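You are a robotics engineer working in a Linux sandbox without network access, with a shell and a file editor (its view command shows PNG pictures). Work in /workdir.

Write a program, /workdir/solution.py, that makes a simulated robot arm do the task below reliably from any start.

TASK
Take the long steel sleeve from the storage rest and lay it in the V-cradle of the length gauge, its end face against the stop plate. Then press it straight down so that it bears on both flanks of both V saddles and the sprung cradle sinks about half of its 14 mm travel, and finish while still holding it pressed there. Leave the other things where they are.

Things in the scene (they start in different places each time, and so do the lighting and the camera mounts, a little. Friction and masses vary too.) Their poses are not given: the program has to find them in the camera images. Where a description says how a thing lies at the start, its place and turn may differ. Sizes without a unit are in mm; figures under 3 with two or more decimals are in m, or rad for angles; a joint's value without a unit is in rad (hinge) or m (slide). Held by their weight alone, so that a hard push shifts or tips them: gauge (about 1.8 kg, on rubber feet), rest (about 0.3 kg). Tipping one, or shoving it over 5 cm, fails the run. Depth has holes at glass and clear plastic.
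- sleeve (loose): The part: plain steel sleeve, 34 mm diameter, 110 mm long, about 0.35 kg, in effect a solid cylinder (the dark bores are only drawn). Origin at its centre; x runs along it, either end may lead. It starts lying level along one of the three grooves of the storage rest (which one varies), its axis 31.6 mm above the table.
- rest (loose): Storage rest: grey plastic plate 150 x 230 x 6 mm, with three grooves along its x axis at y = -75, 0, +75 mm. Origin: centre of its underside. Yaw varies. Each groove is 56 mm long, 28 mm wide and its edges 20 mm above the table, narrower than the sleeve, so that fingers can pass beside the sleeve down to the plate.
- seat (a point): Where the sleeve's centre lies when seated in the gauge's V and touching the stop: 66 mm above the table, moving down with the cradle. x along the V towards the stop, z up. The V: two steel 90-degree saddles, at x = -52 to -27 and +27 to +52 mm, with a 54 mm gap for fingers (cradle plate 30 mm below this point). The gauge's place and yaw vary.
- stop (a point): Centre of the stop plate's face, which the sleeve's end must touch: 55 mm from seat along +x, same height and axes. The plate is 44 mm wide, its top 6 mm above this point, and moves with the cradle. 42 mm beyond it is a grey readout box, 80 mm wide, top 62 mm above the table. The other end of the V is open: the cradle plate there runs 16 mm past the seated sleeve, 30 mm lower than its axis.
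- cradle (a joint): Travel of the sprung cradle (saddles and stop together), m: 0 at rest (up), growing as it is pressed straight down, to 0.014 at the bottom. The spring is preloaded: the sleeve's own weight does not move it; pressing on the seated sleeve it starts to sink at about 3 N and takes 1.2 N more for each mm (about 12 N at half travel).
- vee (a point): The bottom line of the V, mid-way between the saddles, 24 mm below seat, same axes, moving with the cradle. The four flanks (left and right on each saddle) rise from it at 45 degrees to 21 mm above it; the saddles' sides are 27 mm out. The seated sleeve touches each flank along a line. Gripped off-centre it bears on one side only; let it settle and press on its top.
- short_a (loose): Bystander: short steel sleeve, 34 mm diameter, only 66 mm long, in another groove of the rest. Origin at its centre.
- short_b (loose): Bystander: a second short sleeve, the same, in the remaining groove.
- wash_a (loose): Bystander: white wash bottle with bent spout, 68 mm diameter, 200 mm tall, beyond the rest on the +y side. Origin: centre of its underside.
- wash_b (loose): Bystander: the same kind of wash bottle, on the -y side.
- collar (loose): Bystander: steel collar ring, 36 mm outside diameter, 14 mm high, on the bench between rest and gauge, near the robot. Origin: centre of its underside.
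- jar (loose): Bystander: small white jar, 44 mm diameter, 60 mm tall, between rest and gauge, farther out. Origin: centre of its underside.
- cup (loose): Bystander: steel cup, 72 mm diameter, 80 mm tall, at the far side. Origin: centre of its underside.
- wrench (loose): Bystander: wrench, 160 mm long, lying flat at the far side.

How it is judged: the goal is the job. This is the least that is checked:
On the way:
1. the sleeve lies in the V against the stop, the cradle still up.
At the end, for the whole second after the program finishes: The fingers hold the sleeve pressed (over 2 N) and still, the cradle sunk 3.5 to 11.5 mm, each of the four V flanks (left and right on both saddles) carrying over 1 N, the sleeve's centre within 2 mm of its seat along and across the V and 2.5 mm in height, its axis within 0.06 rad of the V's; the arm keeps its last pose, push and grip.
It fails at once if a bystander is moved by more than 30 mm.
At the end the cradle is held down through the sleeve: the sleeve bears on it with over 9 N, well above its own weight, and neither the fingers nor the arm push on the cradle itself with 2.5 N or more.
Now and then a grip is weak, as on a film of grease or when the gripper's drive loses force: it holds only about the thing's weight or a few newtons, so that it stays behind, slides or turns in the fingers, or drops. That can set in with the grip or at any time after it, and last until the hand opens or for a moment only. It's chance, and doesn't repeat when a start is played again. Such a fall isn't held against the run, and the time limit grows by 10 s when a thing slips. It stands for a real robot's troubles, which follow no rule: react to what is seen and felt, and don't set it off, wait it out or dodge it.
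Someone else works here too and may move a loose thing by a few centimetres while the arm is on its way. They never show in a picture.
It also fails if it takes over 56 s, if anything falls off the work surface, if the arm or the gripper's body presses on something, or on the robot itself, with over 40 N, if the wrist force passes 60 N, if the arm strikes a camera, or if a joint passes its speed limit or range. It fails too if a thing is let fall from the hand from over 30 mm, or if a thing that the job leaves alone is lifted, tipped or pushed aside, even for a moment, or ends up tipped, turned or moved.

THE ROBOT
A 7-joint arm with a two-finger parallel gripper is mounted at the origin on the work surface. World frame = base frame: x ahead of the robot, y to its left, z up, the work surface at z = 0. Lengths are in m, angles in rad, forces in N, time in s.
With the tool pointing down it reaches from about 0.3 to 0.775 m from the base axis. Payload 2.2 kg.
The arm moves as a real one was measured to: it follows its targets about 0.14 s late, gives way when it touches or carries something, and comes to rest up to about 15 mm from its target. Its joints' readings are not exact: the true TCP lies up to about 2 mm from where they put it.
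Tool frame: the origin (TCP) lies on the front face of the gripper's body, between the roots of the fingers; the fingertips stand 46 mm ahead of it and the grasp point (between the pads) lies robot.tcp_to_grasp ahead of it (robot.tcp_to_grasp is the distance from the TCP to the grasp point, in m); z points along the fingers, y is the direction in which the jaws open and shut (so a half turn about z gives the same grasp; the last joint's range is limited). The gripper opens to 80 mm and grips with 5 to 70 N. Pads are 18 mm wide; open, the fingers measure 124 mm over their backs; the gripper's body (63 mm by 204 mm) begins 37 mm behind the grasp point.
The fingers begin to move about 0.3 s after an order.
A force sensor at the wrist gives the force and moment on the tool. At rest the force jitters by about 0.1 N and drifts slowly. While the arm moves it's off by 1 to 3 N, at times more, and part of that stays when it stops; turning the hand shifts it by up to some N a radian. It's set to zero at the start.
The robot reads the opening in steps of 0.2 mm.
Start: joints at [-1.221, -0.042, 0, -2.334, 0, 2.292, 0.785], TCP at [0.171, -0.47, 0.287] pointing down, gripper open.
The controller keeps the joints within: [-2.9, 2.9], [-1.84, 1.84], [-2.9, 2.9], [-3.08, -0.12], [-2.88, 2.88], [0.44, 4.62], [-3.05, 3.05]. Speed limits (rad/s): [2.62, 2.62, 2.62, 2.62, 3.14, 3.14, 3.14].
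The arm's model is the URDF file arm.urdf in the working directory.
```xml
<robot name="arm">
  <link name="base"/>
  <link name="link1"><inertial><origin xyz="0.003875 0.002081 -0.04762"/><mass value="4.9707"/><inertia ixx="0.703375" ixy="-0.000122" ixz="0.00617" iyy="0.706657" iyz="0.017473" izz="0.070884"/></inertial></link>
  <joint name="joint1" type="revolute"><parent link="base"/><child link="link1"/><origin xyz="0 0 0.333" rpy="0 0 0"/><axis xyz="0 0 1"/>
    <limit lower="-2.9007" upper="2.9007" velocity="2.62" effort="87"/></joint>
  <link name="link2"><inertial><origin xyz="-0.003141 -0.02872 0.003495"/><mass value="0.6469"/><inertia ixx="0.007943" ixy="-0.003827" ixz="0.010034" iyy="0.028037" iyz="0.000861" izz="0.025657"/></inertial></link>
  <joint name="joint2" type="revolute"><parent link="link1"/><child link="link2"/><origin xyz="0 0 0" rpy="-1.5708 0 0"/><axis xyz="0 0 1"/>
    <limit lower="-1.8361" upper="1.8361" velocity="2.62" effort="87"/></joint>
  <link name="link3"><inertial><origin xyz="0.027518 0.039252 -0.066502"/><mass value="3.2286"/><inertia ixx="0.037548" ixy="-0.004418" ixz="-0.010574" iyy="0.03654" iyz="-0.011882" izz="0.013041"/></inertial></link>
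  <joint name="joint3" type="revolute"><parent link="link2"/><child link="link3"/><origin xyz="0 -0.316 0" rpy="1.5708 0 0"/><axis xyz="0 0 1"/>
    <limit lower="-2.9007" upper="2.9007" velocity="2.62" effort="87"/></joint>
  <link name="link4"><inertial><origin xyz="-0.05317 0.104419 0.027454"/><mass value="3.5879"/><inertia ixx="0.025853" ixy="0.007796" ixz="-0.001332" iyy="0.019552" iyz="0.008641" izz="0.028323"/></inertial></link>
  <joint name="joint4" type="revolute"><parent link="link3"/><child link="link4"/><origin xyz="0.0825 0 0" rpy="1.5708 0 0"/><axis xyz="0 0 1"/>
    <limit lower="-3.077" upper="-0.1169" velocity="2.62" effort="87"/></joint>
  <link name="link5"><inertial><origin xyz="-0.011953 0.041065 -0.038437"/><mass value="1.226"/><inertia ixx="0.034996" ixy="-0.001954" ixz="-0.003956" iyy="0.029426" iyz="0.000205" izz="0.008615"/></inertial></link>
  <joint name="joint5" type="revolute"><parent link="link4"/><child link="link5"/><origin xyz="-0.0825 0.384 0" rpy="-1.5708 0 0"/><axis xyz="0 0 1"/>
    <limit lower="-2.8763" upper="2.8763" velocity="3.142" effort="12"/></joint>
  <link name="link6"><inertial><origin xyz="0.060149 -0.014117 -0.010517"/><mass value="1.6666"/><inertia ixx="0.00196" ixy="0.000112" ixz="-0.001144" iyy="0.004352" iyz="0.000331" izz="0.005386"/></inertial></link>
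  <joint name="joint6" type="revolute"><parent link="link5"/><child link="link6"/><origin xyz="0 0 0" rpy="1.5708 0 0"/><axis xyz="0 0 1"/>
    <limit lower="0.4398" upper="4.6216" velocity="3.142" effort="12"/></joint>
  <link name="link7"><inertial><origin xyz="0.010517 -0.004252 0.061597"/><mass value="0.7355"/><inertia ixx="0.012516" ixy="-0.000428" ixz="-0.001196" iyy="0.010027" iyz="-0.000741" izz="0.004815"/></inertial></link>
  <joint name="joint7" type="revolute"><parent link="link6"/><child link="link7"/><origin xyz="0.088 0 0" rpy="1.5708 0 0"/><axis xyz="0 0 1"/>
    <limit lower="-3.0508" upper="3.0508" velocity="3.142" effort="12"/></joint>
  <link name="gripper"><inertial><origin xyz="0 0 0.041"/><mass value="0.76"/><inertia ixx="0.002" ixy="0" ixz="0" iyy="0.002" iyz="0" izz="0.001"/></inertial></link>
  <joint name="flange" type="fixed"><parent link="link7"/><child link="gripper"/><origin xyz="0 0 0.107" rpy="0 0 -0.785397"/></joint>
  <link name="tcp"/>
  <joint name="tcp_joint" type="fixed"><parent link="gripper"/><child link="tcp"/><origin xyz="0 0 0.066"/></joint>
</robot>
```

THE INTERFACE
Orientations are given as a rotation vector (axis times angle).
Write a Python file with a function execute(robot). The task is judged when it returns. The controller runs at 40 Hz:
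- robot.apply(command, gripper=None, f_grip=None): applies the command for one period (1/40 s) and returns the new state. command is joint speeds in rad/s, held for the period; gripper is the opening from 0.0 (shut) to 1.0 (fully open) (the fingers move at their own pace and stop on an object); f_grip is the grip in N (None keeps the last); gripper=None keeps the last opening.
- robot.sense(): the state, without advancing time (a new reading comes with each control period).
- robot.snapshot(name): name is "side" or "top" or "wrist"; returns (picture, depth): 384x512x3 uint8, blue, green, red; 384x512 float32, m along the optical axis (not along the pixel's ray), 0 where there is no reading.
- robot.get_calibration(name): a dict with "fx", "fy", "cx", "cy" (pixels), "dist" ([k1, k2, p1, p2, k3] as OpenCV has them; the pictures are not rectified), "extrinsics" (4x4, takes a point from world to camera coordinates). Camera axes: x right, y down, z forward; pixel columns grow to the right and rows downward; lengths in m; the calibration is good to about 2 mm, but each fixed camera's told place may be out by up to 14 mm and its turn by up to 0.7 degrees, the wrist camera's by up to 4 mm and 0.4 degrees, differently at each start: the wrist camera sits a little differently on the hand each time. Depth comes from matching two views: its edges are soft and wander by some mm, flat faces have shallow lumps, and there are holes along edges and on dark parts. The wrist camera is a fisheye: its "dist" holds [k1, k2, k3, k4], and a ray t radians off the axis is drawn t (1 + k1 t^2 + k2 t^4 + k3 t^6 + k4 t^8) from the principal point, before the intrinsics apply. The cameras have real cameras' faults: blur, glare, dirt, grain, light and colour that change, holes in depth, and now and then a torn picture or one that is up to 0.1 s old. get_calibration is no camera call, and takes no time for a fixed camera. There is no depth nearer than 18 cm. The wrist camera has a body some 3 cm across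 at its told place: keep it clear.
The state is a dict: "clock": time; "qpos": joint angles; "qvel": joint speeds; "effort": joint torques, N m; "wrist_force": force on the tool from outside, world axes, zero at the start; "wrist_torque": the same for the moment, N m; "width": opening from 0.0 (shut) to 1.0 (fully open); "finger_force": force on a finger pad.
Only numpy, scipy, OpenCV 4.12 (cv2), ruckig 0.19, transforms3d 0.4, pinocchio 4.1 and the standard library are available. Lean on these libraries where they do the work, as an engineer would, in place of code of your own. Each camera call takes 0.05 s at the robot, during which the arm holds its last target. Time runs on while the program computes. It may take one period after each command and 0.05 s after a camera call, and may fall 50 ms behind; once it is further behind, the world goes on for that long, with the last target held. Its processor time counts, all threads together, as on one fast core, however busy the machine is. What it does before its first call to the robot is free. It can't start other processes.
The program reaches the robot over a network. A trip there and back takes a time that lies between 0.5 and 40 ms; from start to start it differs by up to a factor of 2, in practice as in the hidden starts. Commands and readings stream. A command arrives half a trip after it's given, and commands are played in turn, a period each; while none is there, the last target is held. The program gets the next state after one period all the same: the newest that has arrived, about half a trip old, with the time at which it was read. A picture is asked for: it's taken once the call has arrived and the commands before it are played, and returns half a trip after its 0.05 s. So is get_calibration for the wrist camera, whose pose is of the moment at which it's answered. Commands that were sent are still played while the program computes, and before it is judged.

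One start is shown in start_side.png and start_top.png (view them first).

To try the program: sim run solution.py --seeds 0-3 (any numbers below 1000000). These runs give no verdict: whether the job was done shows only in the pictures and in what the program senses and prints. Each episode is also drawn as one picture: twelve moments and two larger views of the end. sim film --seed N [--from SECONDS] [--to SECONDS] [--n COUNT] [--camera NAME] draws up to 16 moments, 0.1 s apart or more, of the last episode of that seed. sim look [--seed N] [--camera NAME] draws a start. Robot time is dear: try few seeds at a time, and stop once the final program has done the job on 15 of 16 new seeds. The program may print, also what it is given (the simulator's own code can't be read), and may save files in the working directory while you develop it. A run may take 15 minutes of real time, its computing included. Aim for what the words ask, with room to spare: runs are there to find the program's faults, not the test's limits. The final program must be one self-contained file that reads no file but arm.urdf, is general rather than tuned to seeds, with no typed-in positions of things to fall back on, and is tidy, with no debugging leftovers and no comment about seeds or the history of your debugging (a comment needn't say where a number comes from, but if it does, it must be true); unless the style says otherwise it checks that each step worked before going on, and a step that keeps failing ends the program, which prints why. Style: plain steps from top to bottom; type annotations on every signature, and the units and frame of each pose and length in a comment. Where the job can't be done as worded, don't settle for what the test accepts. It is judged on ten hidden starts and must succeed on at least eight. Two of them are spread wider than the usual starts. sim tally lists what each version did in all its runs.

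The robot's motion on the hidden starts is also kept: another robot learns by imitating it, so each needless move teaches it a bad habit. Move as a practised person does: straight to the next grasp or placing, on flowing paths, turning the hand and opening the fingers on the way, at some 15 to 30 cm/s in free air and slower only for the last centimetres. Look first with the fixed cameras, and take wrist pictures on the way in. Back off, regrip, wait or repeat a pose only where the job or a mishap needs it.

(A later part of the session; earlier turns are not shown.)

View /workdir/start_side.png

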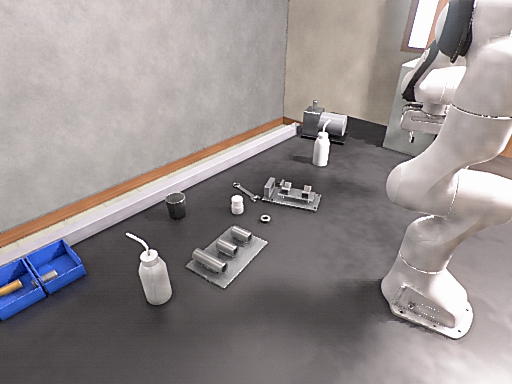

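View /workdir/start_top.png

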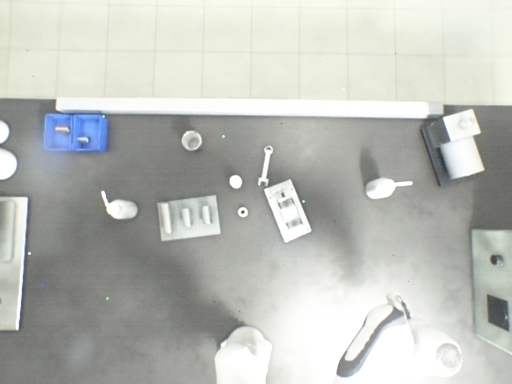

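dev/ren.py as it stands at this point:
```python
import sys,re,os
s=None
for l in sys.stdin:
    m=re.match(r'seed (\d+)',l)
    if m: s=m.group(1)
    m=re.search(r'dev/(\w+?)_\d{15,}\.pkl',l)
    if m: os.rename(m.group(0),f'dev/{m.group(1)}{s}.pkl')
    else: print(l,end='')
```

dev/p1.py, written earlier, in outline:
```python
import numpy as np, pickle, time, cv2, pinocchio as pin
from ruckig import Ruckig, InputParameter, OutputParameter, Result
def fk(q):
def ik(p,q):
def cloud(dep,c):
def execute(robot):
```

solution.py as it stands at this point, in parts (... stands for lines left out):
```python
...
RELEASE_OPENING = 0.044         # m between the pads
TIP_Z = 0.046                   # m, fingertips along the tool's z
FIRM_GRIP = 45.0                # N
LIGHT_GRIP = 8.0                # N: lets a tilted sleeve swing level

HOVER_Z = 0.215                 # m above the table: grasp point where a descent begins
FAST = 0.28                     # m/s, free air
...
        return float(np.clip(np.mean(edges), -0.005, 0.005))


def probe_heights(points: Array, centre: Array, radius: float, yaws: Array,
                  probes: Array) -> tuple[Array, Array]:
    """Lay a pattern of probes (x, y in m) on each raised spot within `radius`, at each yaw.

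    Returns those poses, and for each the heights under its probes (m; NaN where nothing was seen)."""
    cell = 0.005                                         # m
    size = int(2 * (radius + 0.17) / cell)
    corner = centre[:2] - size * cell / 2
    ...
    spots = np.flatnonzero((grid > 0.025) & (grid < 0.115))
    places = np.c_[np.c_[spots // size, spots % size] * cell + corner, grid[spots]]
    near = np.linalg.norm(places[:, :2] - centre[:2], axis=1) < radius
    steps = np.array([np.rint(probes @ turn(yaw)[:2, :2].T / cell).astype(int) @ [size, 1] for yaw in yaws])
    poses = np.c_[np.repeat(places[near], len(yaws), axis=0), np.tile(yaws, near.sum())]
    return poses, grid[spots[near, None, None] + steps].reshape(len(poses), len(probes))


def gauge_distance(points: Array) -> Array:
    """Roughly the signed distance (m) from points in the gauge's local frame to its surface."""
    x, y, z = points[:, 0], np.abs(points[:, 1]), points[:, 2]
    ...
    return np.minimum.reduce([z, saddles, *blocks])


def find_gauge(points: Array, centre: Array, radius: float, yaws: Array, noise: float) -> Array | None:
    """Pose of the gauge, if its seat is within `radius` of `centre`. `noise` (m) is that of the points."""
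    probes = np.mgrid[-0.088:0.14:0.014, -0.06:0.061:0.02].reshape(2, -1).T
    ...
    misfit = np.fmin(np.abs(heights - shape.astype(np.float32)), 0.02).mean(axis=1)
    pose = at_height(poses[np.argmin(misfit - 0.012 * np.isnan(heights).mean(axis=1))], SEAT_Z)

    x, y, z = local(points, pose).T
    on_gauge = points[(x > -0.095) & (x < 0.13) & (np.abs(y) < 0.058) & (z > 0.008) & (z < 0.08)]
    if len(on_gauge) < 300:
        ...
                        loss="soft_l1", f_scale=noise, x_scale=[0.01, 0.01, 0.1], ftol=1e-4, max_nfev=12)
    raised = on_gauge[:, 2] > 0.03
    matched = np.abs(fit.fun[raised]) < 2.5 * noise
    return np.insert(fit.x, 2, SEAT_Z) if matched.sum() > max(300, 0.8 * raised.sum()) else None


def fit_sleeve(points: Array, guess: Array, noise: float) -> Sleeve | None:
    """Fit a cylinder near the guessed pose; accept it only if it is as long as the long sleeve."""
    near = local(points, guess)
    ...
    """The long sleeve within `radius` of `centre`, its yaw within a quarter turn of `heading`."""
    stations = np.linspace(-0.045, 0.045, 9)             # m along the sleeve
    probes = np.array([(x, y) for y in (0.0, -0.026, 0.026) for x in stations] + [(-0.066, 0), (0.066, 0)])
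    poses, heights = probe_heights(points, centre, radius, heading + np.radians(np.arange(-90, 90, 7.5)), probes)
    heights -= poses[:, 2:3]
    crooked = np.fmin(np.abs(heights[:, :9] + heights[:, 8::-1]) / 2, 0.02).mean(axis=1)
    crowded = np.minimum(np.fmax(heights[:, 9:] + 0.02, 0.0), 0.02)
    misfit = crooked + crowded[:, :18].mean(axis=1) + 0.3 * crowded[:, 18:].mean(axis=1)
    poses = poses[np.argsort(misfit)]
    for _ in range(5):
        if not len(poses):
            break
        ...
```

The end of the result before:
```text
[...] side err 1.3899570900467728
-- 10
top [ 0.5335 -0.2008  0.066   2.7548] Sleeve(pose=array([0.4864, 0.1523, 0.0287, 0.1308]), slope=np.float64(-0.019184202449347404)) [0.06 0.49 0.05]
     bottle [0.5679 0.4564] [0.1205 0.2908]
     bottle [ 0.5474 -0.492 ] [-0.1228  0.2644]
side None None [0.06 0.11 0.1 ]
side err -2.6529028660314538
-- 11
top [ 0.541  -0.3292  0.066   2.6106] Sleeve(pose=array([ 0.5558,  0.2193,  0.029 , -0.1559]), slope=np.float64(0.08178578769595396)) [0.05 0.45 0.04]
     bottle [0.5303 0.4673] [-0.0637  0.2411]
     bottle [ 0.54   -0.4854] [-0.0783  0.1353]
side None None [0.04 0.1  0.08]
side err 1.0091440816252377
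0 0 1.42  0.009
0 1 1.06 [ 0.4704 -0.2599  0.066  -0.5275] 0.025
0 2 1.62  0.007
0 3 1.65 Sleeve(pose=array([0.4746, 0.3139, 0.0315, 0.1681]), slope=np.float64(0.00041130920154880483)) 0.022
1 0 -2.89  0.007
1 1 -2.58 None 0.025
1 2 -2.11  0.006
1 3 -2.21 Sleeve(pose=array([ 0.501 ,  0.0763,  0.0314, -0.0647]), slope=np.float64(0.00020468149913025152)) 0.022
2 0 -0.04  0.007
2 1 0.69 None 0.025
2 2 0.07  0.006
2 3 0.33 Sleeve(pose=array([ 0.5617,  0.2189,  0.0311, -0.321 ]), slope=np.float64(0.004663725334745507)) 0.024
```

```bash
cd /workdir; python3 - <<'E'
s=open('solution.py').read()
def rep(a,b,new):
    global s
    i=s.index(a);j=s.index(b,i);s=s[:i]+new+s[j:]
rep('def probe_heights','    cell = 0.005','''def rank_poses(points: Array, centre: Array, radius: float, yaws: Array, probes: Array,
               misfit: Callable[[Array], Array]) -> Array:
    """Lay a pattern of probes (x, y in m) on each raised spot within `radius`, at each yaw.

    `misfit` scores rows of heights under the probes (m; NaN where nothing was seen).
    Returns one pose for each spot, the best first."""
''')
rep('    steps = np.array([np.rint','def gauge_distance','''    steps = [np.rint(probes @ turn(yaw)[:2, :2].T / cell).astype(int) @ [size, 1] for yaw in yaws]
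    scores = np.array([misfit(grid[spots[near, None] + step]) for step in steps])
    return np.c_[places[near], yaws[scores.argmin(axis=0)]][np.argsort(scores.min(axis=0))]


''')
rep('def find_gauge','    x, y, z = local(points, pose).T','''def gauge_relief() -> tuple[Array, Array]:
    """A grid of probes (x, y in m, gauge's local frame) and the heights (m) that blurred depth shows there."""
    grid = np.moveaxis(np.mgrid[-0.112:0.137:0.002, -0.06:0.061:0.002, 0.001:0.08:0.002], 0, -1)
    heights = 0.002 * (gauge_distance(grid.reshape(-1, 3)) < 0).reshape(grid.shape[:3]).sum(axis=2)
    heights = cv2.GaussianBlur(heights.astype(np.float32), (0, 0), 1.5)
    return grid[::5, ::5, 0, :2].reshape(-1, 2), heights[::5, ::5].ravel()


GAUGE_PROBES, GAUGE_HEIGHTS = gauge_relief()


def find_gauge(points: Array, centre: Array, radius: float, yaws: Array, noise: float) -> Array | None:
    """Pose of the gauge, if its seat is within `radius` of `centre`. `noise` (m) is that of the points."""
    def misfit(heights: Array) -> Array:
        return np.where(np.isnan(heights), 0.008, np.minimum(np.abs(heights - GAUGE_HEIGHTS), 0.03)).mean(axis=1)

    poses = rank_poses(points, centre, radius, yaws, GAUGE_PROBES, misfit)
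    if not len(poses):
        return None
    pose = at_height(poses[0], SEAT_Z)
''')
rep('    return np.insert(fit.x, 2, SEAT_Z) if','def fit_sleeve','''    pose = np.insert(fit.x, 2, SEAT_Z)
    on_box = matched & (local(on_gauge[raised], pose)[:, 0] > GAUGE_BLOCKS[-1, 0])
    return pose if matched.sum() > max(300, 0.75 * raised.sum()) and on_box.sum() > 20 else None


''')
rep('    poses, heights = probe_heights(points, centre, radius, heading','    for _ in range(5):','''
    def misfit(heights: Array) -> Array:
        """A straight ridge, with lower ground beside it and beyond its ends, scores least."""
        heights = heights - heights[:, 4:5]
        crooked = np.fmin(np.abs(heights[:, :9] + heights[:, 8::-1]) / 2, 0.02).mean(axis=1)
        crowded = np.minimum(np.fmax(heights[:, 9:] + 0.02, 0.0), 0.02)
        return crooked + crowded[:, :18].mean(axis=1) + 0.3 * crowded[:, 18:].mean(axis=1)

    poses = rank_poses(points, centre, radius, heading + np.radians(np.arange(-90, 90, 7.5)), probes, misfit)
''')
s+='''

# ---------------------------------------------------------------- the job

def survey(top: Camera) -> tuple[Sleeve, Array]:
    """The sleeve and the gauge's pose, to a centimetre or two, from the fixed camera."""
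    sleeve = gauge = None
    for _ in range(6):
        points = top.look(BENCH_CENTRE, BENCH_RADIUS + 0.1)
        if sleeve is None:
            sleeve = find_sleeve(points, BENCH_CENTRE, BENCH_RADIUS, 0.0, TOP_NOISE)
        if gauge is None:
            gauge = find_gauge(points, BENCH_CENTRE, BENCH_RADIUS, np.radians(np.arange(-180, 180, 12)), TOP_NOISE)
        if sleeve is not None and gauge is not None:
            return sleeve, gauge
    raise Failure(f"the top camera can't find the {'sleeve' if sleeve is None else 'gauge'}")


def pick(arm: Arm, wrist: Camera, rough: Array) -> tuple[float, float]:
    """Grasp the sleeve at its middle."""
    hover = at_height(rough, HOVER_Z)
    arm.opening, arm.grip = PICK_OPENING, FIRM_GRIP
    arm.head_for(hover, FAST)
    arm.follow(early=0.35)
    arm.head_for(shifted(rough, up=0.04), APPROACH)
    arm.run(0.35)
    points = wrist.look(rough, 0.25)
    sleeve = find_sleeve(points, rough, 0.08, rough[3], WRIST_NOISE)
    side = wrist.sideways_error(arm.width())
    print(arm.state['clock'], sleeve, side)
    grasp = shifted(sleeve.pose, across=side, up=-GRASP_DEPTH)
    arm.head_for(at_height(grasp, arm.goal[2]), APPROACH)
    arm.follow(early=0.35)
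    arm.head_for(grasp, 0.1)
    arm.follow(early=0.15)
    arm.opening = 0.0
    arm.run(1.5, lambda: arm.state["finger_force"] > 0.5 * FIRM_GRIP)
    return side


def execute(robot: Any) -> None:
    arm = Arm(robot)
    top, wrist = Camera(arm, "top"), Camera(arm, "wrist")
    sleeve, gauge = survey(top)
    print(arm.state['clock'], sleeve, gauge)
    side = pick(arm, wrist, sleeve.pose)
    arm.load = WEIGHT
    arm.head_for(at_height(arm.goal, 0.235), APPROACH)
    arm.run(0.4)
    arm.head_for(at_height(shifted(gauge, -0.035), 0.235), FAST)
    arm.follow(early=0.2)
    arm.head_for(at_height(arm.goal, 0.11), APPROACH)
    arm.run(0.2)
    points = wrist.look(gauge, 0.25)
    gauge = find_gauge(points, gauge, 0.08, gauge[3] + np.radians(np.arange(-30, 31, 6)), WRIST_NOISE)
    print(arm.state['clock'], gauge)
    seat = shifted(gauge, across=side, up=-GRASP_DEPTH)
    arm.head_for(at_height(shifted(seat, -0.008), arm.goal[2]), APPROACH)
    arm.follow(early=0.35)
    arm.head_for(shifted(seat, -0.008, up=0.009), 0.1)
    arm.follow(early=0.1)
    arm.head_for(shifted(seat, -0.008, up=-0.005), TOUCH)
    arm.run(0.25)
    zero = arm.force(5)
    print(arm.follow(until=lambda: (arm.force() - zero)[2] > 1.5), local(arm.pose()[:3], seat))
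    arm.halt()
    arm.touching = True
    arm.head_for(shifted(arm.goal, 0.014), TOUCH)
    print(arm.follow(until=lambda: (arm.force() - zero) @ [-1, 0, -0.7] > 2.5), local(arm.pose()[:3], seat))
    arm.halt()
    arm.opening = RELEASE_OPENING
    arm.run(1.0, lambda: arm.width() > 0.036)
    arm.load = 0.0
    arm.touching = False
    crest = shifted(arm.goal, up=GRASP_DEPTH + RADIUS + TIP_Z - robot.tcp_to_grasp)
    arm.head_for(shifted(crest, up=0.005), APPROACH)
    arm.follow(early=0.2)
    arm.opening = 0.0
    arm.run(1.5, lambda: arm.width() < 0.004)
    zero = arm.force(6)
    arm.head_for(shifted(crest, up=-0.02), TOUCH)
    arm.follow(until=lambda: (arm.force() - zero)[2] > 1.5)
    z0 = arm.pose()[2]
    def pressed():
        arm.load = -PRELOAD - SPRING * (z0 - arm.path(arm.time)[0, 2])
        return (arm.force() - zero)[2] > 11.4
    print(arm.follow(until=pressed), z0, arm.pose()[2])
    arm.halt()
    arm.touching = True
    arm.run(0.4)
'''
s=s.replace('''HOVER_Z =''','''GRASP_DEPTH = 0.002             # m that the grasp point goes below the sleeve's axis

BENCH_CENTRE = np.array([0.5, 0.0])  # m, middle of the area ahead of the robot that is searched
BENCH_RADIUS = 0.5              # m, of that area
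TOP_NOISE = 0.003               # m, scatter of the top camera's points
WRIST_NOISE = 0.001             # m, scatter of the wrist camera's points

HOVER_Z =''',1).replace('swing level\n\n','swing level\n')
open('solution.py','w').write(s)
E
cat > dev/wrap.txt <<'E'


import pickle, time as _t
_ex = execute
class _R:
    def __init__(s, r): s.r=r; s.tcp_to_grasp=r.tcp_to_grasp; s.log=[]; s.pics=[]; s.cal={}; s.hook=None
    def sense(s): return s.r.sense()
    def get_calibration(s,n): s.cal[n]=(s.r.get_calibration(n),s.r.sense()['qpos']); return s.cal[n][0]
    def snapshot(s,n):
        st=s.r.sense(); p=s.r.snapshot(n); s.pics.append((n,p,st)); return p
    def apply(s,c,gripper=None,f_grip=None):
        if s.hook: gripper,f_grip=s.hook(s,gripper,f_grip)
        st=s.r.apply(c,gripper=gripper,f_grip=f_grip); s.log.append((c,gripper,st,_A[0].path(_A[0].time+.005)[0])); return st
_A=[]; _i=Arm.__init__; _HOOK=None
def _n(s,r): _A[:]=[s]; _i(s,r)
Arm.__init__=_n
def execute(robot):
    np.set_printoptions(precision=4,suppress=True)
    r=_R(robot); r.hook=_HOOK
    try:
        _ex(r)
        for _ in range(40): r.apply(np.zeros(7))
        r.snapshot('wrist')
    finally:
        fn='dev/r_%d.pkl'%_t.time_ns(); print(fn); pickle.dump((r.log,r.pics,r.cal),open(fn,'wb'))
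E
cat > dev/go.sh <<'E'
cat solution.py dev/wrap.txt $2 > dev/run.py; sim run dev/run.py --seeds $1 | python3 dev/ren.py
E
cat > dev/log.py <<'E'
import sys;sys.path[:0]=['.','dev']
import numpy as np,pickle,pinocchio as pin
from p1 import fk
np.set_printoptions(precision=1,suppress=True,linewidth=190,floatmode='fixed',sign=' ')
L,P,C=pickle.load(open(f'dev/r{sys.argv[1]}.pkl','rb'));a,b,n=map(float,sys.argv[2:5])
L=[l for l in L if a<=l[2]['clock']<=b];e=L[-1][3];R=pin.exp3(np.array([0,0,e[3]]))
for c,g,s,p in L[::int(n)]:
    T=fk(s['qpos']);x=T[:3,3]+T[:3,2]*.0374
    print('%.2f'%s['clock'],(x-[e[0],e[1],0])@R*1e3,'e',(x-p[:3])@R*1e3,'F',s['wrist_force']@R,'M',s['wrist_torque']@R*10,'w %.1f %.1f c %.2f'%(s['width']*80,s['finger_force'],abs(c).max()))
E
sh dev/go.sh 2; python3 dev/log.py 2 0 5.6 4;python3 dev/log.py 2 5.6 9 4; python3 dev/log.py 2 9 20 2
```

```text
seed 2: ran (15.3 s, 0.12 s of it while the program computed)
  peaks (forces smoothed over 0.04 s; joint_speed as a share of its limit): {'wrist_N': 12.22, 'joint_speed': 0.29}; upsets: ['gauge was moved 19 mm at 8.0 s']
  printed:
    0.05 Sleeve(pose=array([ 0.5691,  0.2205,  0.0324, -0.2342]), slope=np.float64(-0.015544562630855524)) [ 0.5425 -0.2597  0.066  -0.4481]
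    3.575 Sleeve(pose=array([ 0.5618,  0.2189,  0.0312, -0.3177]), slope=np.float64(0.004181903847321842)) -0.0001268428451260857
    7.85 [ 0.5334 -0.2572  0.066  -0.4644]
    True [-0.0076  0.0003  0.0727]
    True [-0.0056  0.0004  0.0731]
    True 0.09290729102074757 0.08582194199756478
seed 2 drawn, picture: /workdir/pics/film_18_2.png
1 run
0.19 [-155.8 -776.0  249.6] e [-0.0 -0.0 -0.0] F [ 0.2  0.1 -0.0] M [ 0.0 -0.0  0.2] w 80.0 0.0 c 0.97
0.29 [-155.3 -774.5  249.4] e [-0.0 -0.8 -0.2] F [-0.7 -1.2 -0.1] M [-1.2  0.5 -0.0] w 80.0 0.0 c 0.50
0.39 [-153.2 -765.8  248.6] e [ 0.3 -0.9 -0.6] F [-0.3 -1.4 -1.2] M [-1.2  0.1 -0.2] w 80.0 0.0 c 0.55
0.49 [-149.8 -749.1  247.7] e [ 0.2 -0.9 -0.7] F [ 0.3 -2.1 -1.0] M [-1.1  0.3 -0.1] w 79.4 0.0 c 0.59
0.59 [-145.5 -725.2  246.8] e [-0.5 -0.8 -0.6] F [-0.2 -0.3  0.9] M [-0.7  0.3  0.1] w 71.7 0.0 c 0.53
0.69 [-140.4 -697.5  245.9] e [-1.0 -0.2 -0.2] F [ 0.3  1.2 -0.4] M [-0.1  0.4  0.0] w 62.0 0.0 c 0.56
0.79 [-134.8 -669.5  245.1] e [-1.1  0.5  0.2] F [-0.0 -0.8  1.7] M [ 0.2  0.0 -0.2] w 56.7 0.0 c 0.59
0.89 [-129.0 -642.1  244.2] e [-1.0  0.4  0.5] F [ 2.2 -1.1  1.6] M [ 0.1  0.1  0.0] w 56.1 0.0 c 0.64
0.99 [-123.3 -615.1  242.9] e [-0.9  0.0  0.4] F [ 0.0  1.4  1.6] M [-0.3  0.0 -0.1] w 56.1 0.0 c 0.68
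1.09 [-117.5 -587.9  241.6] e [-0.9 -0.1  0.3] F [ 1.1 -0.4  0.5] M [-0.0  0.2  0.0] w 56.1 0.0 c 0.69
1.19 [-111.7 -560.4  240.3] e [-0.8 -0.1  0.3] F [-1.3 -1.9  0.9] M [ 0.0  0.1 -0.1] w 56.1 0.0 c 0.71
1.29 [-105.9 -533.0  239.2] e [-0.7 -0.0  0.3] F [ 2.0 -1.8  0.4] M [ 0.1  0.1 -0.0] w 56.1 0.0 c 0.73
1.39 [-100.2 -505.6  238.0] e [-0.6 -0.0  0.4] F [ 1.1 -1.0 -2.3] M [ 0.1  0.1 -0.1] w 56.1 0.0 c 0.73
1.49 [ -94.4 -478.2  236.8] e [-0.6 -0.0  0.3] F [ 2.0  0.3 -1.4] M [-0.1  0.2 -0.1] w 56.1 0.0 c 0.73
1.59 [ -88.9 -450.7  235.8] e [-0.7  0.1  0.6] F [-0.6  3.4  0.1] M [-0.0  0.4 -0.1] w 56.1 0.0 c 0.73
1.69 [ -83.7 -423.2  234.6] e [-1.2  0.2  0.6] F [ 0.7 -0.1 -1.4] M [ 0.0  0.3  0.2] w 56.1 0.0 c 0.71
1.79 [ -78.0 -395.8  233.2] e [-1.2  0.3  0.5] F [-0.4  0.4 -1.0] M [ 0.1  0.3  0.0] w 56.1 0.0 c 0.69
1.89 [ -71.9 -368.4  232.0] e [-0.8  0.2  0.5] F [-0.1  0.3  2.2] M [ 0.2 -0.0 -0.0] w 56.1 0.0 c 0.66
1.99 [ -65.8 -341.0  230.6] e [-0.4  0.2  0.3] F [-2.4  1.0 -1.3] M [-0.0  0.2 -0.2] w 56.1 0.0 c 0.63
2.09 [ -59.9 -313.6  229.0] e [-0.3  0.2 -0.1] F [ 0.9  1.4 -0.3] M [-0.2  0.4  0.0] w 56.1 0.0 c 0.59
2.19 [ -54.2 -286.2  227.6] e [-0.2  0.3 -0.3] F [-0.8  2.5 -0.2] M [-0.1  0.2 -0.3] w 56.1 0.0 c 0.56
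2.29 [ -48.5 -258.8  226.2] e [-0.2  0.3 -0.5] F [ 1.4  1.7 -1.5] M [-0.2  0.2 -0.1] w 56.1 0.0 c 0.53
2.39 [ -42.7 -231.4  225.0] e [-0.1  0.3 -0.5] F [-2.4  0.8  0.0] M [-0.0  0.3 -0.2] w 56.1 0.0 c 0.56
2.49 [ -36.7 -204.0  223.6] e [ 0.2  0.4 -0.6] F [-1.0  0.4  0.0] M [ 0.0  0.2 -0.2] w 56.1 0.0 c 0.59
2.59 [ -31.0 -176.6  222.2] e [ 0.2  0.4 -0.8] F [-0.2  1.7  0.5] M [-0.2  0.3 -0.2] w 56.1 0.0 c 0.64
2.69 [ -25.5 -149.3  220.9] e [-0.0  0.2 -0.9] F [-1.2  0.1 -1.4] M [-0.1  0.3 -0.1] w 56.1 0.0 c 0.66
2.79 [ -19.8 -122.0  219.9] e [-0.0  0.2 -0.7] F [-0.3  0.9 -3.7] M [ 0.0  0.2 -0.0] w 56.1 0.0 c 0.72
2.89 [-14.2 -94.6 218.7] e [-0.1  0.2 -0.7] F [-2.7  1.5 -0.8] M [ 0.1  0.4 -0.2] w 56.1 0.0 c 0.77
2.99 [ -8.6 -67.3 217.5] e [-0.2  0.1 -0.7] F [ 0.7  0.4  0.5] M [-0.0  0.4 -0.1] w 56.1 0.0 c 0.76
3.09 [ -3.1 -40.6 216.4] e [-0.2  0.1 -0.6] F [-0.3  2.7  0.0] M [ 0.6  0.2  0.0] w 56.1 0.0 c 0.46
3.19 [  1.9 -17.9 215.5] e [ 0.1  0.7 -0.5] F [-0.5  1.7  0.0] M [ 1.3  0.1 -0.2] w 56.1 0.0 c 0.20
3.29 [  5.5  -2.9 213.9] e [ 0.7  1.2 -0.5] F [ 0.7  1.6 -0.2] M [ 1.3 -0.1 -0.0] w 56.1 0.0 c 1.11
3.39 [   6.9    3.6  207.6] e [ 0.8  1.0 -0.4] F [ 0.1  2.0  2.3] M [ 1.2 -0.2  0.1] w 56.1 0.0 c 0.53
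3.49 [   7.1    4.5  195.3] e [ 0.7  0.6  0.4] F [-1.1  1.1  0.7] M [-0.2  0.2 -0.1] w 56.1 0.0 c 0.32
3.65 [   6.8    4.2  171.8] e [ 0.4  0.4  2.1] F [ 0.4 -0.1  0.7] M [ 0.1  0.2 -0.1] w 56.1 0.0 c 0.45
3.75 [   5.7    3.4  154.9] e [ 0.5  0.2  1.3] F [-0.7  1.6  1.1] M [ 0.2  0.0  0.0] w 56.1 0.0 c 0.63
3.85 [   3.3    1.5  137.3] e [ 0.6 -0.1 -0.3] F [-1.3  0.8  2.1] M [ 0.0  0.3 -0.0] w 56.1 0.0 c 0.33
3.95 [   0.9    0.2  121.2] e [ 0.3 -0.1 -0.5] F [ 0.3  1.9  0.6] M [-0.3  0.7 -0.3] w 56.1 0.0 c 0.41
4.05 [ -0.1  -0.1 105.8] e [-0.1 -0.1  0.1] F [ 2.2  1.1 -1.0] M [ 0.2  0.3  0.1] w 56.1 0.0 c 0.42
4.15 [-0.4 -0.4 90.0] e [-0.4 -0.4  0.2] F [-1.9  0.8  0.4] M [-0.3  0.4 -0.2] w 56.1 0.0 c 0.32
4.25 [-0.3 -0.3 74.8] e [-0.3 -0.3  0.0] F [ 0.0  1.6  0.1] M [-0.0  0.5 -0.1] w 56.1 0.0 c 0.15
4.35 [  0.1   0.0  61.4] e [ 0.1  0.0 -0.1] F [-1.1  1.1 -1.0] M [ 0.0  0.4 -0.2] w 56.1 0.0 c 0.16
4.45 [  0.2   0.1  50.6] e [ 0.2  0.1 -0.4] F [-0.5  2.0 -0.1] M [ 0.0  0.3  0.1] w 56.1 0.0 c 0.24
4.55 [  0.1   0.0  40.8] e [ 0.1  0.0 -0.2] F [-0.6  1.5 -0.4] M [ 0.0  0.2  0.0] w 56.1 0.0 c 0.08
4.65 [  0.2   0.1  32.6] e [ 0.2  0.1  0.0] F [-0.1  0.6  0.0] M [-0.1  0.4 -0.0] w 56.1 0.0 c 0.25
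4.75 [  0.2   0.2  28.9] e [ 0.2  0.2 -0.4] F [ 0.2  1.4 -0.4] M [ 0.5  0.1  0.1] w 56.1 0.0 c 0.49
4.85 [  0.2   0.1  28.8] e [ 0.2  0.1 -0.3] F [-0.2  1.3 -0.1] M [-0.2  0.6 -0.2] w 56.1 0.0 c 0.02
4.95 [  0.2   0.1  28.8] e [ 0.2  0.1 -0.3] F [-0.5  1.2 -0.2] M [-0.3  0.6  0.0] w 56.1 0.0 c 0.02
5.05 [  0.2   0.1  28.8] e [ 0.2  0.1 -0.3] F [-0.4  1.2  0.1] M [ 0.2  0.3 -0.1] w 49.8 0.0 c 0.01
5.15 [  0.2   0.1  28.8] e [ 0.2  0.1 -0.3] F [-0.2  1.0 -0.1] M [ 0.1  0.1 -0.1] w 40.3 0.0 c 0.01
5.25 [  0.2   0.3  28.9] e [ 0.2  0.3 -0.3] F [ 0.4  1.4  0.4] M [-0.8 -1.0  0.4] w 33.0 45.0 c 0.71
5.35 [  0.5   0.5  29.8] e [ 0.5  0.5 -0.3] F [-0.4  1.2 -4.3] M [ 0.0  0.3 -0.2] w 33.0 45.0 c 0.46
5.45 [  0.9   0.9  35.4] e [ 0.9  0.9 -0.9] F [-0.4  0.6 -5.0] M [ 0.2  0.2 -0.1] w 33.0 45.0 c 0.36
5.55 [  0.7   0.7  47.9] e [ 0.7  0.7 -1.3] F [-1.5  1.2 -3.8] M [ 0.1  0.3  0.0] w 33.0 45.0 c 0.25
5.60 [-179.5  439.0   56.0] e [ 0.3  0.6 -1.1] F [-1.7  2.4 -2.8] M [ 0.0  0.4 -0.3] w 33.0 45.0 c 0.24
5.70 [-180.0  438.4   73.1] e [-0.2  0.1 -0.1] F [ 0.0  1.7 -3.3] M [ 0.4  0.3  0.3] w 33.0 45.0 c 0.39
5.80 [-179.5  436.2   89.7] e [-0.7  0.6  0.5] F [-0.4  2.7 -3.7] M [ 1.2  0.9 -0.1] w 33.0 45.0 c 0.56
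5.90 [-176.3  427.7  105.3] e [-1.1  1.6  0.1] F [ 0.6  1.4 -3.0] M [ 1.8  0.9 -0.1] w 33.0 45.0 c 0.64
6.00 [-169.8  410.7  120.7] e [-0.8  1.4 -0.5] F [-1.0  1.5 -3.9] M [ 1.5  0.7 -0.0] w 33.0 45.0 c 0.60
6.10 [-161.1  386.5  136.5] e [-0.7  0.6 -0.7] F [-1.7  1.3 -4.1] M [ 0.6  0.4 -0.0] w 33.0 45.0 c 0.47
6.20 [-151.5  359.5  152.9] e [-0.9 -0.2 -0.3] F [-0.5  2.5 -4.4] M [-0.0  0.2 -0.0] w 33.0 45.0 c 0.48
6.30 [-141.8  332.9  169.4] e [-0.9 -0.5  0.3] F [ 1.0  1.6 -3.6] M [-0.0  0.3 -0.1] w 33.0 45.0 c 0.50
6.40 [-132.0  306.8  185.6] e [-0.8 -0.4  0.5] F [-1.1 -0.3 -4.3] M [-0.1  0.3 -0.0] w 33.0 45.0 c 0.52
6.50 [-122.1  280.8  201.4] e [-0.7 -0.2  0.3] F [ 0.5  0.6 -2.6] M [-0.1  0.3 -0.2] w 33.0 45.0 c 0.53
6.60 [-112.3  254.5  217.0] e [-0.6 -0.2  0.1] F [ 0.2 -1.4 -3.7] M [-0.0  0.2  0.2] w 33.0 45.0 c 0.53
6.70 [-102.6  228.1  229.6] e [-0.6 -0.3  0.5] F [-0.2  2.9 -3.8] M [ 0.1  0.3 -0.2] w 33.0 45.0 c 0.53
6.80 [-92.6 202.0 235.4] e [-0.4 -0.2  1.0] F [ 1.5  3.9 -2.4] M [-0.2  0.4 -0.3] w 33.0 45.0 c 0.54
6.90 [-82.9 175.8 235.6] e [-0.4 -0.1  0.6] F [-0.6  0.5 -2.1] M [-0.0  0.5 -0.1] w 33.0 45.0 c 0.55
7.00 [-73.8 149.2 235.3] e [-1.0 -0.4  0.3] F [ 1.4  1.7 -3.3] M [-0.3  0.5 -0.1] w 33.0 45.0 c 0.53
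7.10 [-64.2 122.8 235.1] e [-1.1 -0.6  0.1] F [-0.3  1.9 -2.2] M [-0.2  0.4 -0.0] w 33.0 45.0 c 0.52
7.20 [-53.9  96.8 235.1] e [-0.6 -0.3  0.1] F [ 0.9  1.1 -3.1] M [-0.1  0.1 -0.2] w 33.0 45.0 c 0.51
7.30 [-44.0  70.8 234.9] e [-0.5 -0.1 -0.1] F [ 0.5  1.3 -1.7] M [ 0.0  0.2 -0.1] w 33.0 45.0 c 0.46
7.40 [-34.3  45.1 234.8] e [-0.2 -0.1 -0.2] F [-0.5  0.1 -3.9] M [-0.8 -0.1 -0.3] w 33.0 45.0 c 0.28
7.50 [-25.8  23.2 234.7] e [ 0.2 -0.5 -0.3] F [ 1.1  0.2 -3.7] M [-1.7 -0.1 -0.2] w 33.0 45.0 c 0.13
7.60 [-19.9   8.6 234.7] e [ 0.8 -0.9 -0.3] F [ 1.0 -0.7 -2.3] M [-1.9 -0.4  0.0] w 33.0 45.0 c 0.06
7.70 [-17.1   2.0 234.1] e [ 1.1 -0.7 -0.5] F [ 0.6  0.1 -2.8] M [-1.3 -1.4  0.1] w 33.0 45.0 c 0.59
7.80 [-17.6   1.3 230.1] e [ 0.1 -0.1 -0.1] F [-1.0  0.6 -1.4] M [ 0.1  0.4 -0.1] w 33.0 45.0 c 0.51
7.95 [-17.1   1.4 213.2] e [ 0.3  0.1  2.2] F [-1.6 -0.2 -2.3] M [-0.1  0.6 -0.2] w 33.0 45.0 c 0.56
8.05 [-14.1   1.4 195.5] e [-0.9  0.4  0.5] F [-1.5  1.5 -2.1] M [-0.0  0.8  0.1] w 33.0 45.0 c 0.43
8.15 [ -8.0   1.1 177.8] e [-1.8  0.7 -1.2] F [ 0.4 -0.1 -2.8] M [ 0.2  0.6  0.1] w 33.0 45.0 c 0.30
8.25 [ -1.1   0.5 162.1] e [-0.2  0.4 -0.9] F [ 0.7  1.4 -3.4] M [ 0.1 -1.2 -0.2] w 33.0 45.0 c 0.46
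8.35 [   1.0    0.3  146.5] e [ 1.0  0.3 -0.5] F [-0.2  1.6 -3.3] M [ 0.4 -0.3 -0.1] w 33.0 45.0 c 0.38
8.45 [   0.6    0.3  130.8] e [ 0.6  0.3 -0.2] F [ 1.7 -0.0 -4.0] M [-0.0  0.3 -0.1] w 33.0 45.0 c 0.32
8.55 [   0.3    0.3  115.9] e [ 0.3  0.3  0.0] F [ 0.4  2.1 -4.0] M [-0.2  0.2 -0.0] w 33.0 45.0 c 0.30
8.65 [ -0.0   0.3 102.1] e [-0.0  0.3 -0.0] F [ 0.3  0.7 -3.8] M [ 0.1  0.2  0.0] w 33.0 45.0 c 0.25
8.75 [-0.5  0.3 90.7] e [-0.5  0.3 -0.4] F [ 0.5  1.5 -4.6] M [-0.1  0.4 -0.3] w 33.0 45.0 c 0.32
8.85 [-0.2  0.3 81.2] e [-0.2  0.3 -0.1] F [-0.9  0.3 -3.2] M [-0.0  0.3 -0.3] w 33.0 45.0 c 0.07
8.95 [  0.4   0.3  74.5] e [ 0.4  0.3 -0.0] F [-0.7  0.6 -4.7] M [-0.0 -0.1 -0.3] w 33.0 45.0 c 0.18
9.00 [-1.7  0.1 72.9] e [ 0.4  0.3 -0.4] F [-1.9  0.7  1.1] M [ 0.0  2.3  0.0] w 33.0 48.1 c 0.21
9.05 [-1.6  0.1 72.9] e [ 0.4  0.3  0.3] F [-2.3  0.7  1.7] M [-0.0  4.9 -0.2] w 33.0 47.2 c 0.28
9.10 [-1.6  0.1 72.9] e [ 0.4  0.3  1.0] F [-2.6  0.8  1.6] M [-0.1  5.1 -0.1] w 33.0 47.3 c 0.13
9.15 [-1.6  0.1 72.9] e [ 0.4  0.3  1.8] F [-2.5  0.8  1.5] M [-0.0  5.3 -0.2] w 33.0 47.4 c 0.10
9.20 [-1.6  0.1 72.8] e [ 0.4  0.3  2.5] F [-2.7  1.0  2.1] M [ 0.1  5.2 -0.2] w 33.0 47.7 c 0.12
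9.25 [-1.6  0.1 72.7] e [ 0.4  0.3  3.1] F [-2.5  1.0  3.4] M [-0.1  5.2  0.0] w 33.0 48.4 c 0.12
9.30 [-1.7  0.1 72.6] e [-0.0 -0.0 -0.1] F [-2.4  0.9  3.7] M [ 0.0  5.0  0.0] w 33.0 48.5 c 1.78
9.35 [-1.5  0.1 72.7] e [ 0.1  0.0  0.1] F [-4.3  1.2  3.7] M [-0.1  9.1 -0.1] w 33.0 48.3 c 0.22
9.40 [-1.4  0.1 73.0] e [-0.5  0.0  0.4] F [-3.0  1.1 -0.1] M [-0.0  5.8 -0.0] w 33.0 46.4 c 0.11
9.45 [-1.2  0.1 73.2] e [-1.0  0.0  0.5] F [-1.5  1.0 -2.0] M [-0.1  2.5 -0.2] w 33.0 45.4 c 0.13
9.50 [-0.5  0.1 73.1] e [-1.1  0.0  0.5] F [-1.9  0.5 -1.8] M [ 0.1  4.2 -0.1] w 33.0 45.8 c 0.15
9.55 [  0.2   0.2  73.0] e [-1.1  0.0  0.3] F [-3.8  0.9  0.4] M [ 0.2  8.4 -0.1] w 33.0 47.0 c 0.08
9.60 [  0.3   0.2  73.0] e [-1.8  0.0  0.3] F [-4.1  0.4  0.2] M [-0.2  9.3 -0.0] w 33.0 46.8 c 0.12
9.65 [  0.8   0.2  73.2] e [ 0.4  0.0  0.1] F [-0.6  0.5 -1.9] M [ 0.1  2.0 -0.0] w 33.0 45.4 c 1.80
9.70 [  1.4   0.2  73.3] e [ 1.0  0.0  0.2] F [-0.2  0.7 -2.8] M [-0.5  1.3  0.3] w 33.0 45.1 c 0.10
9.75 [  1.4   0.2  73.1] e [ 1.0  0.0  0.0] F [-0.3  0.8 -1.9] M [ 0.2  0.6  0.0] w 33.0 45.7 c 0.15
9.80 [  1.4   0.2  72.9] e [ 1.0  0.0 -0.1] F [-0.6  0.8 -0.5] M [ 0.0  0.8 -0.0] w 33.0 46.4 c 0.35
9.85 [  1.4   0.2  73.0] e [ 1.0  0.0 -0.1] F [-0.8  0.8 -1.0] M [-0.1  1.1 -0.1] w 33.0 46.1 c 0.01
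9.90 [  1.4   0.2  73.0] e [ 1.0  0.0 -0.1] F [-0.9  0.9 -1.1] M [ 0.1  1.3  0.2] w 33.0 46.1 c 0.01
9.95 [  1.4   0.2  73.0] e [ 1.0  0.0 -0.1] F [-1.1  0.6 -0.2] M [-0.9  1.4  0.1] w 33.8 1.9 c 0.01
10.00 [  1.5   0.1  73.3] e [ 1.1 -0.1  0.2] F [-0.4 -0.2 -0.8] M [-1.9 -0.5 -0.3] w 37.1 0.9 c 0.09
10.05 [  1.7   0.0  73.6] e [ 1.2 -0.2  0.5] F [-0.1  0.8  1.1] M [-0.1 -0.4 -0.0] w 41.2 0.0 c 0.31
10.10 [ 1.5 -0.0 73.5] e [ 1.1 -0.2  0.0] F [-0.1  0.8 -0.4] M [-0.3 -0.0  0.0] w 43.0 0.0 c 0.46
10.15 [ 1.2 -0.0 73.8] e [ 0.8 -0.2 -1.1] F [-0.5  0.9 -1.3] M [ 0.2  0.5  0.0] w 43.6 0.0 c 0.55
10.20 [ 1.1 -0.0 75.8] e [ 0.7 -0.2 -2.1] F [-0.6 -0.2 -1.2] M [ 0.2  0.3 -0.1] w 43.9 0.0 c 0.27
10.25 [ 1.1 -0.0 79.6] e [ 0.7 -0.2 -2.7] F [ 0.4 -0.5 -0.6] M [-0.0  0.2 -0.0] w 43.9 0.0 c 0.21
10.30 [ 1.1 -0.0 84.8] e [ 0.6 -0.2 -2.7] F [ 1.0  0.7 -1.4] M [-0.0  0.2 -0.1] w 43.9 0.0 c 0.14
10.35 [ 0.8 -0.0 90.7] e [ 0.4 -0.2 -2.3] F [-0.0  0.6 -0.3] M [-0.1  0.1 -0.1] w 43.9 0.0 c 0.08
10.40 [ 0.5 -0.0 96.4] e [ 0.1 -0.2 -1.6] F [-0.9  0.5  0.3] M [-0.1  0.1 -0.1] w 43.9 0.0 c 0.16
10.45 [  0.2  -0.0 101.0] e [-0.3 -0.2 -1.0] F [-0.6  0.9  0.9] M [-0.0  0.1 -0.1] w 43.9 0.0 c 0.21
10.50 [ -0.0  -0.0 104.0] e [-0.5 -0.2 -0.4] F [-0.8  0.8  1.3] M [-0.1  0.4  0.0] w 43.9 0.0 c 0.17
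10.55 [  0.1  -0.0 105.4] e [-0.3 -0.2 -0.0] F [-0.3  1.2  0.5] M [-0.2  0.1 -0.0] w 43.9 0.0 c 0.35
10.60 [  0.2  -0.0 105.6] e [-0.3 -0.2 -0.0] F [-0.4  0.9 -0.1] M [-0.0  0.1 -0.0] w 43.9 0.0 c 0.09
10.65 [  0.1  -0.0 105.6] e [-0.3 -0.2 -0.1] F [-0.1  1.0  0.0] M [-0.0  0.2 -0.2] w 43.9 0.0 c 0.02
10.70 [  0.1  -0.0 105.6] e [-0.3 -0.2 -0.1] F [-0.4  1.2 -0.4] M [-0.1  0.5 -0.2] w 43.9 0.0 c 0.02
10.75 [  0.1  -0.0 105.6] e [-0.3 -0.2 -0.1] F [-0.2  1.2 -0.3] M [-0.0  0.3  0.1] w 41.8 0.0 c 0.01
10.80 [  0.1  -0.0 105.6] e [-0.3 -0.2 -0.1] F [-0.2  0.8  0.4] M [-0.1  0.2 -0.1] w 37.9 0.0 c 0.02
10.85 [  0.1  -0.0 105.6] e [-0.3 -0.2 -0.1] F [-0.3  0.7 -0.2] M [-0.1  0.3 -0.2] w 33.3 0.0 c 0.01
10.90 [  0.1  -0.0 105.6] e [-0.3 -0.2 -0.1] F [-0.3  0.9  0.1] M [-0.0  0.4 -0.1] w 28.4 0.0 c 0.02
10.95 [  0.1  -0.0 105.6] e [-0.3 -0.2 -0.1] F [-0.1  0.8  0.2] M [ 0.2  0.2  0.0] w 23.4 0.0 c 0.01
11.00 [  0.1  -0.0 105.6] e [-0.3 -0.2 -0.1] F [-0.2  0.9 -0.1] M [-0.1  0.2  0.0] w 18.5 0.0 c 0.01
11.05 [  0.1  -0.0 105.6] e [-0.3 -0.2 -0.1] F [-0.3  0.9 -0.1] M [-0.0  0.2 -0.1] w 13.6 0.0 c 0.02
11.10 [  0.1  -0.0 105.6] e [-0.3 -0.2 -0.1] F [-0.3  0.9 -0.0] M [ 0.1  0.1  0.1] w 8.5 0.0 c 0.02
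11.15 [  0.1  -0.0 105.6] e [-0.3 -0.2 -0.1] F [-0.2  0.8 -0.3] M [ 0.0  0.3 -0.1] w 3.8 0.0 c 0.01
11.20 [  0.1  -0.0 105.6] e [-0.3 -0.2 -0.0] F [-0.3  1.0  0.1] M [-0.1  0.3 -0.0] w 1.3 0.0 c 0.45
11.25 [  0.1  -0.0 105.4] e [-0.3 -0.2  0.2] F [-0.6  0.8 -0.0] M [-0.1  0.4  0.0] w 0.5 0.0 c 0.03
11.30 [  0.1  -0.0 104.9] e [-0.3 -0.2  0.4] F [-0.6  0.9  0.4] M [-0.1  0.3 -0.0] w 0.5 0.0 c 0.05
11.35 [  0.2  -0.0 104.2] e [-0.3 -0.2  0.4] F [-0.5  0.5 -0.2] M [ 0.1  0.2 -0.2] w 0.5 0.0 c 0.01
11.40 [  0.2  -0.0 103.3] e [-0.2 -0.2  0.3] F [-0.1  0.6  0.4] M [ 0.1  0.2 -0.1] w 0.5 0.0 c 0.03
11.45 [  0.2  -0.0 102.3] e [-0.3 -0.2  0.1] F [-0.3  0.9  0.3] M [ 0.1  0.1 -0.3] w 0.5 0.0 c 0.03
11.50 [  0.1  -0.0 101.4] e [-0.4 -0.2 -0.1] F [-0.5  0.7 -0.3] M [-0.1  0.1 -0.1] w 0.5 0.0 c 0.04
11.55 [ -0.0  -0.0 100.6] e [-0.4 -0.2 -0.2] F [-0.2  0.9  0.2] M [-0.0  0.3 -0.2] w 0.5 0.0 c 0.06
11.60 [-0.0 -0.0 99.8] e [-0.5 -0.2 -0.2] F [-0.5  0.8 -0.2] M [ 0.1  0.3 -0.2] w 0.5 0.0 c 0.05
11.65 [-0.0 -0.0 99.2] e [-0.5 -0.2 -0.1] F [-0.3  0.7 -0.0] M [-0.1  0.2  0.0] w 0.5 0.0 c 0.06
11.70 [-0.0 -0.0 98.5] e [-0.5 -0.2 -0.0] F [-0.4  1.1 -0.0] M [ 0.0  0.3  0.0] w 0.5 0.0 c 0.04
11.75 [-0.1 -0.0 97.8] e [-0.5 -0.2  0.0] F [-0.1  1.2  0.3] M [-0.2  0.2 -0.1] w 0.5 0.0 c 0.03
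11.80 [-0.1 -0.0 97.1] e [-0.5 -0.2  0.1] F [-0.6  0.8  0.5] M [-0.2  0.3 -0.0] w 0.5 0.0 c 0.04
11.85 [-0.1 -0.0 96.4] e [-0.5 -0.2  0.1] F [ 0.2  0.7  0.5] M [-0.1  0.4  0.0] w 0.5 0.0 c 0.04
11.90 [ 0.0 -0.0 95.6] e [-0.4 -0.2  0.1] F [-0.4  0.7  0.5] M [-0.1  0.0  0.0] w 0.5 0.0 c 0.04
11.95 [ 0.1 -0.0 94.9] e [-0.3 -0.2  0.1] F [-0.1  0.9  1.0] M [-0.3  0.1 -0.1] w 0.5 0.0 c 0.04
12.00 [ 0.1 -0.0 94.1] e [-0.3 -0.2  0.0] F [-0.1  0.8  0.6] M [ 0.1  0.3 -0.1] w 0.5 0.0 c 0.03
12.05 [ 0.1 -0.0 93.3] e [-0.3 -0.2 -0.0] F [-0.0  0.9  0.2] M [-0.2  0.2 -0.0] w 0.5 0.0 c 0.03
12.10 [ 0.2 -0.0 92.8] e [-0.2 -0.2  0.2] F [-1.6  1.1  3.2] M [ 0.1  3.6  0.0] w 0.5 1.8 c 0.09
12.15 [ 0.2 -0.0 92.7] e [-0.2 -0.2  0.9] F [-1.8  1.2  4.7] M [-0.1  3.8  0.0] w 0.5 2.0 c 0.20
12.20 [ 0.1 -0.0 92.1] e [-0.4 -0.2  1.0] F [ 0.3  0.8  5.2] M [ 0.0 -0.1 -0.1] w 0.5 2.4 c 0.07
12.25 [ 0.1 -0.0 91.0] e [-0.3 -0.2  0.7] F [ 0.0  1.1  6.0] M [ 0.3  1.0  0.0] w 0.5 3.1 c 0.05
12.30 [ 0.1 -0.0 89.7] e [-0.3 -0.2  0.2] F [-0.6  1.0  7.6] M [ 0.5  1.2 -0.1] w 0.5 3.7 c 0.07
12.35 [ 0.1 -0.0 88.7] e [-0.4 -0.2 -0.1] F [-0.8  1.2  8.6] M [ 0.5  1.7 -0.1] w 0.5 4.2 c 0.09
12.40 [ 0.1 -0.0 87.9] e [-0.4 -0.2 -0.1] F [-1.2  1.3  9.7] M [ 0.4  1.7 -0.1] w 0.5 4.7 c 0.11
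12.45 [ 0.0 -0.0 87.2] e [-0.4 -0.2 -0.1] F [-0.9  1.0 10.3] M [ 0.2  2.2 -0.1] w 0.5 5.0 c 0.10
12.50 [ 0.0 -0.0 86.6] e [-0.4 -0.2  0.0] F [-0.8  0.5 10.7] M [ 0.3  2.4 -0.1] w 0.5 5.4 c 0.11
12.55 [  0.0   0.0  85.8] e [-0.4 -0.2  0.0] F [-0.9  0.6 11.6] M [ 0.1  2.2 -0.0] w 0.5 5.9 c 0.09
12.60 [-0.0  0.0 85.2] e [-0.0  0.0 -0.7] F [-0.5  0.5 11.1] M [ 0.0  0.4 -0.2] w 0.5 6.1 c 0.27
12.65 [-0.0  0.0 85.1] e [-0.0  0.0 -0.7] F [-1.1  0.8 12.5] M [ 0.1  2.1 -0.0] w 0.5 6.1 c 0.08
12.70 [-0.0  0.0 85.2] e [-0.0  0.0 -0.7] F [-0.9  0.7 12.2] M [ 0.0  1.9  0.0] w 0.5 6.1 c 0.04
12.75 [-0.0  0.0 85.2] e [-0.0  0.0 -0.7] F [-1.0  1.0 12.1] M [ 0.1  2.1  0.0] w 0.5 6.1 c 0.00
12.80 [-0.0  0.0 85.2] e [-0.0  0.0 -0.7] F [-1.1  1.1 12.2] M [ 0.3  2.0 -0.1] w 0.5 6.1 c 0.00
12.85 [-0.0  0.0 85.2] e [-0.0  0.0 -0.7] F [-1.3  0.9 12.4] M [-0.1  2.2  0.0] w 0.5 6.1 c 0.01
12.90 [-0.0  0.0 85.2] e [-0.0  0.0 -0.7] F [-1.2  0.9 12.2] M [ 0.2  2.0  0.1] w 0.5 6.1 c 0.01
12.95 [-0.0  0.0 85.2] e [-0.0  0.0 -0.7] F [-1.0  0.8 12.2] M [-0.1  1.9 -0.1] w 0.5 6.1 c 0.01
13.00 [-0.0  0.0 85.2] e [-0.0  0.0 -0.7] F [-0.9  0.8 12.2] M [ 0.1  2.1 -0.1] w 0.5 6.1 c 0.00
13.05 [-0.0  0.0 85.2] e [-0.0  0.0 -0.7] F [-1.1  1.0 12.2] M [ 0.2  2.1 -0.0] w 0.5 6.1 c 0.00
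13.10 [-0.0  0.0 85.2] e [-0.0  0.0 -0.7] F [-1.2  0.9 12.4] M [ 0.1  2.1 -0.0] w 0.5 6.1 c 0.00
13.15 [-0.0  0.0 85.2] e [-0.0  0.0 -0.7] F [-1.1  1.0 12.2] M [ 0.1  2.1 -0.0] w 0.5 6.1 c 0.00
13.20 [-0.0  0.0 85.2] e [-0.0  0.0 -0.7] F [-1.2  1.0 12.2] M [ 0.1  2.1 -0.1] w 0.5 6.1 c 0.00
13.25 [-0.0  0.0 85.2] e [-0.0  0.0 -0.7] F [-1.4  0.9 12.5] M [-0.0  1.9 -0.2] w 0.5 6.1 c 0.00
13.30 [-0.0  0.0 85.2] e [-0.0  0.0 -0.7] F [-1.3  0.8 12.3] M [ 0.1  1.9 -0.0] w 0.5 6.1 c 0.00
13.35 [-0.0  0.0 85.2] e [-0.0  0.0 -0.7] F [-1.2  0.7 12.0] M [-0.0  2.0  0.1] w 0.5 6.1 c 0.00
13.40 [-0.0  0.0 85.2] e [-0.0  0.0 -0.7] F [-1.1  0.8 12.5] M [ 0.0  2.0  0.0] w 0.5 6.1 c 0.00
13.45 [-0.0  0.0 85.2] e [-0.0  0.0 -0.7] F [-1.3  0.7 12.2] M [ 0.1  2.0 -0.1] w 0.5 6.1 c 0.00
13.50 [-0.0  0.0 85.2] e [-0.0  0.0 -0.7] F [-1.1  0.8 12.3] M [-0.0  2.1 -0.0] w 0.5 6.1 c 0.00
13.55 [-0.0  0.0 85.2] e [-0.0  0.0 -0.7] F [-1.1  0.8 12.0] M [ 0.0  2.2 -0.3] w 0.5 6.1 c 0.00
13.60 [-0.0  0.0 85.2] e [-0.0  0.0 -0.7] F [-1.2  0.7 12.3] M [ 0.0  2.0  0.1] w 0.5 6.1 c 0.00
13.65 [-0.0  0.0 85.2] e [-0.0  0.0 -0.7] F [-1.2  0.9 12.3] M [ 0.2  2.1 -0.3] w 0.5 6.1 c 0.00
13.70 [-0.0  0.0 85.2] e [-0.0  0.0 -0.7] F [-1.2  0.7 12.2] M [ 0.2  2.0 -0.1] w 0.5 6.1 c 0.00
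13.75 [-0.0  0.0 85.2] e [-0.0  0.0 -0.7] F [-1.3  0.9 12.4] M [ 0.1  2.0  0.1] w 0.5 6.1 c 0.00
13.80 [-0.0  0.0 85.2] e [-0.0  0.0 -0.7] F [-1.2  0.8 12.2] M [ 0.2  1.9  0.0] w 0.5 6.1 c 0.00
13.85 [-0.0  0.0 85.1] e [-0.0  0.0 -0.7] F [-1.2  0.6 12.3] M [ 0.1  2.0 -0.1] w 0.5 6.1 c 0.00
13.90 [-0.0  0.0 85.2] e [-0.0  0.0 -0.7] F [-1.0  1.0 12.1] M [-0.1  2.0 -0.1] w 0.5 6.1 c 0.00
13.95 [-0.0  0.0 85.2] e [-0.0  0.0 -0.7] F [-1.2  0.8 12.1] M [ 0.2  2.2 -0.1] w 0.5 6.1 c 0.00
```

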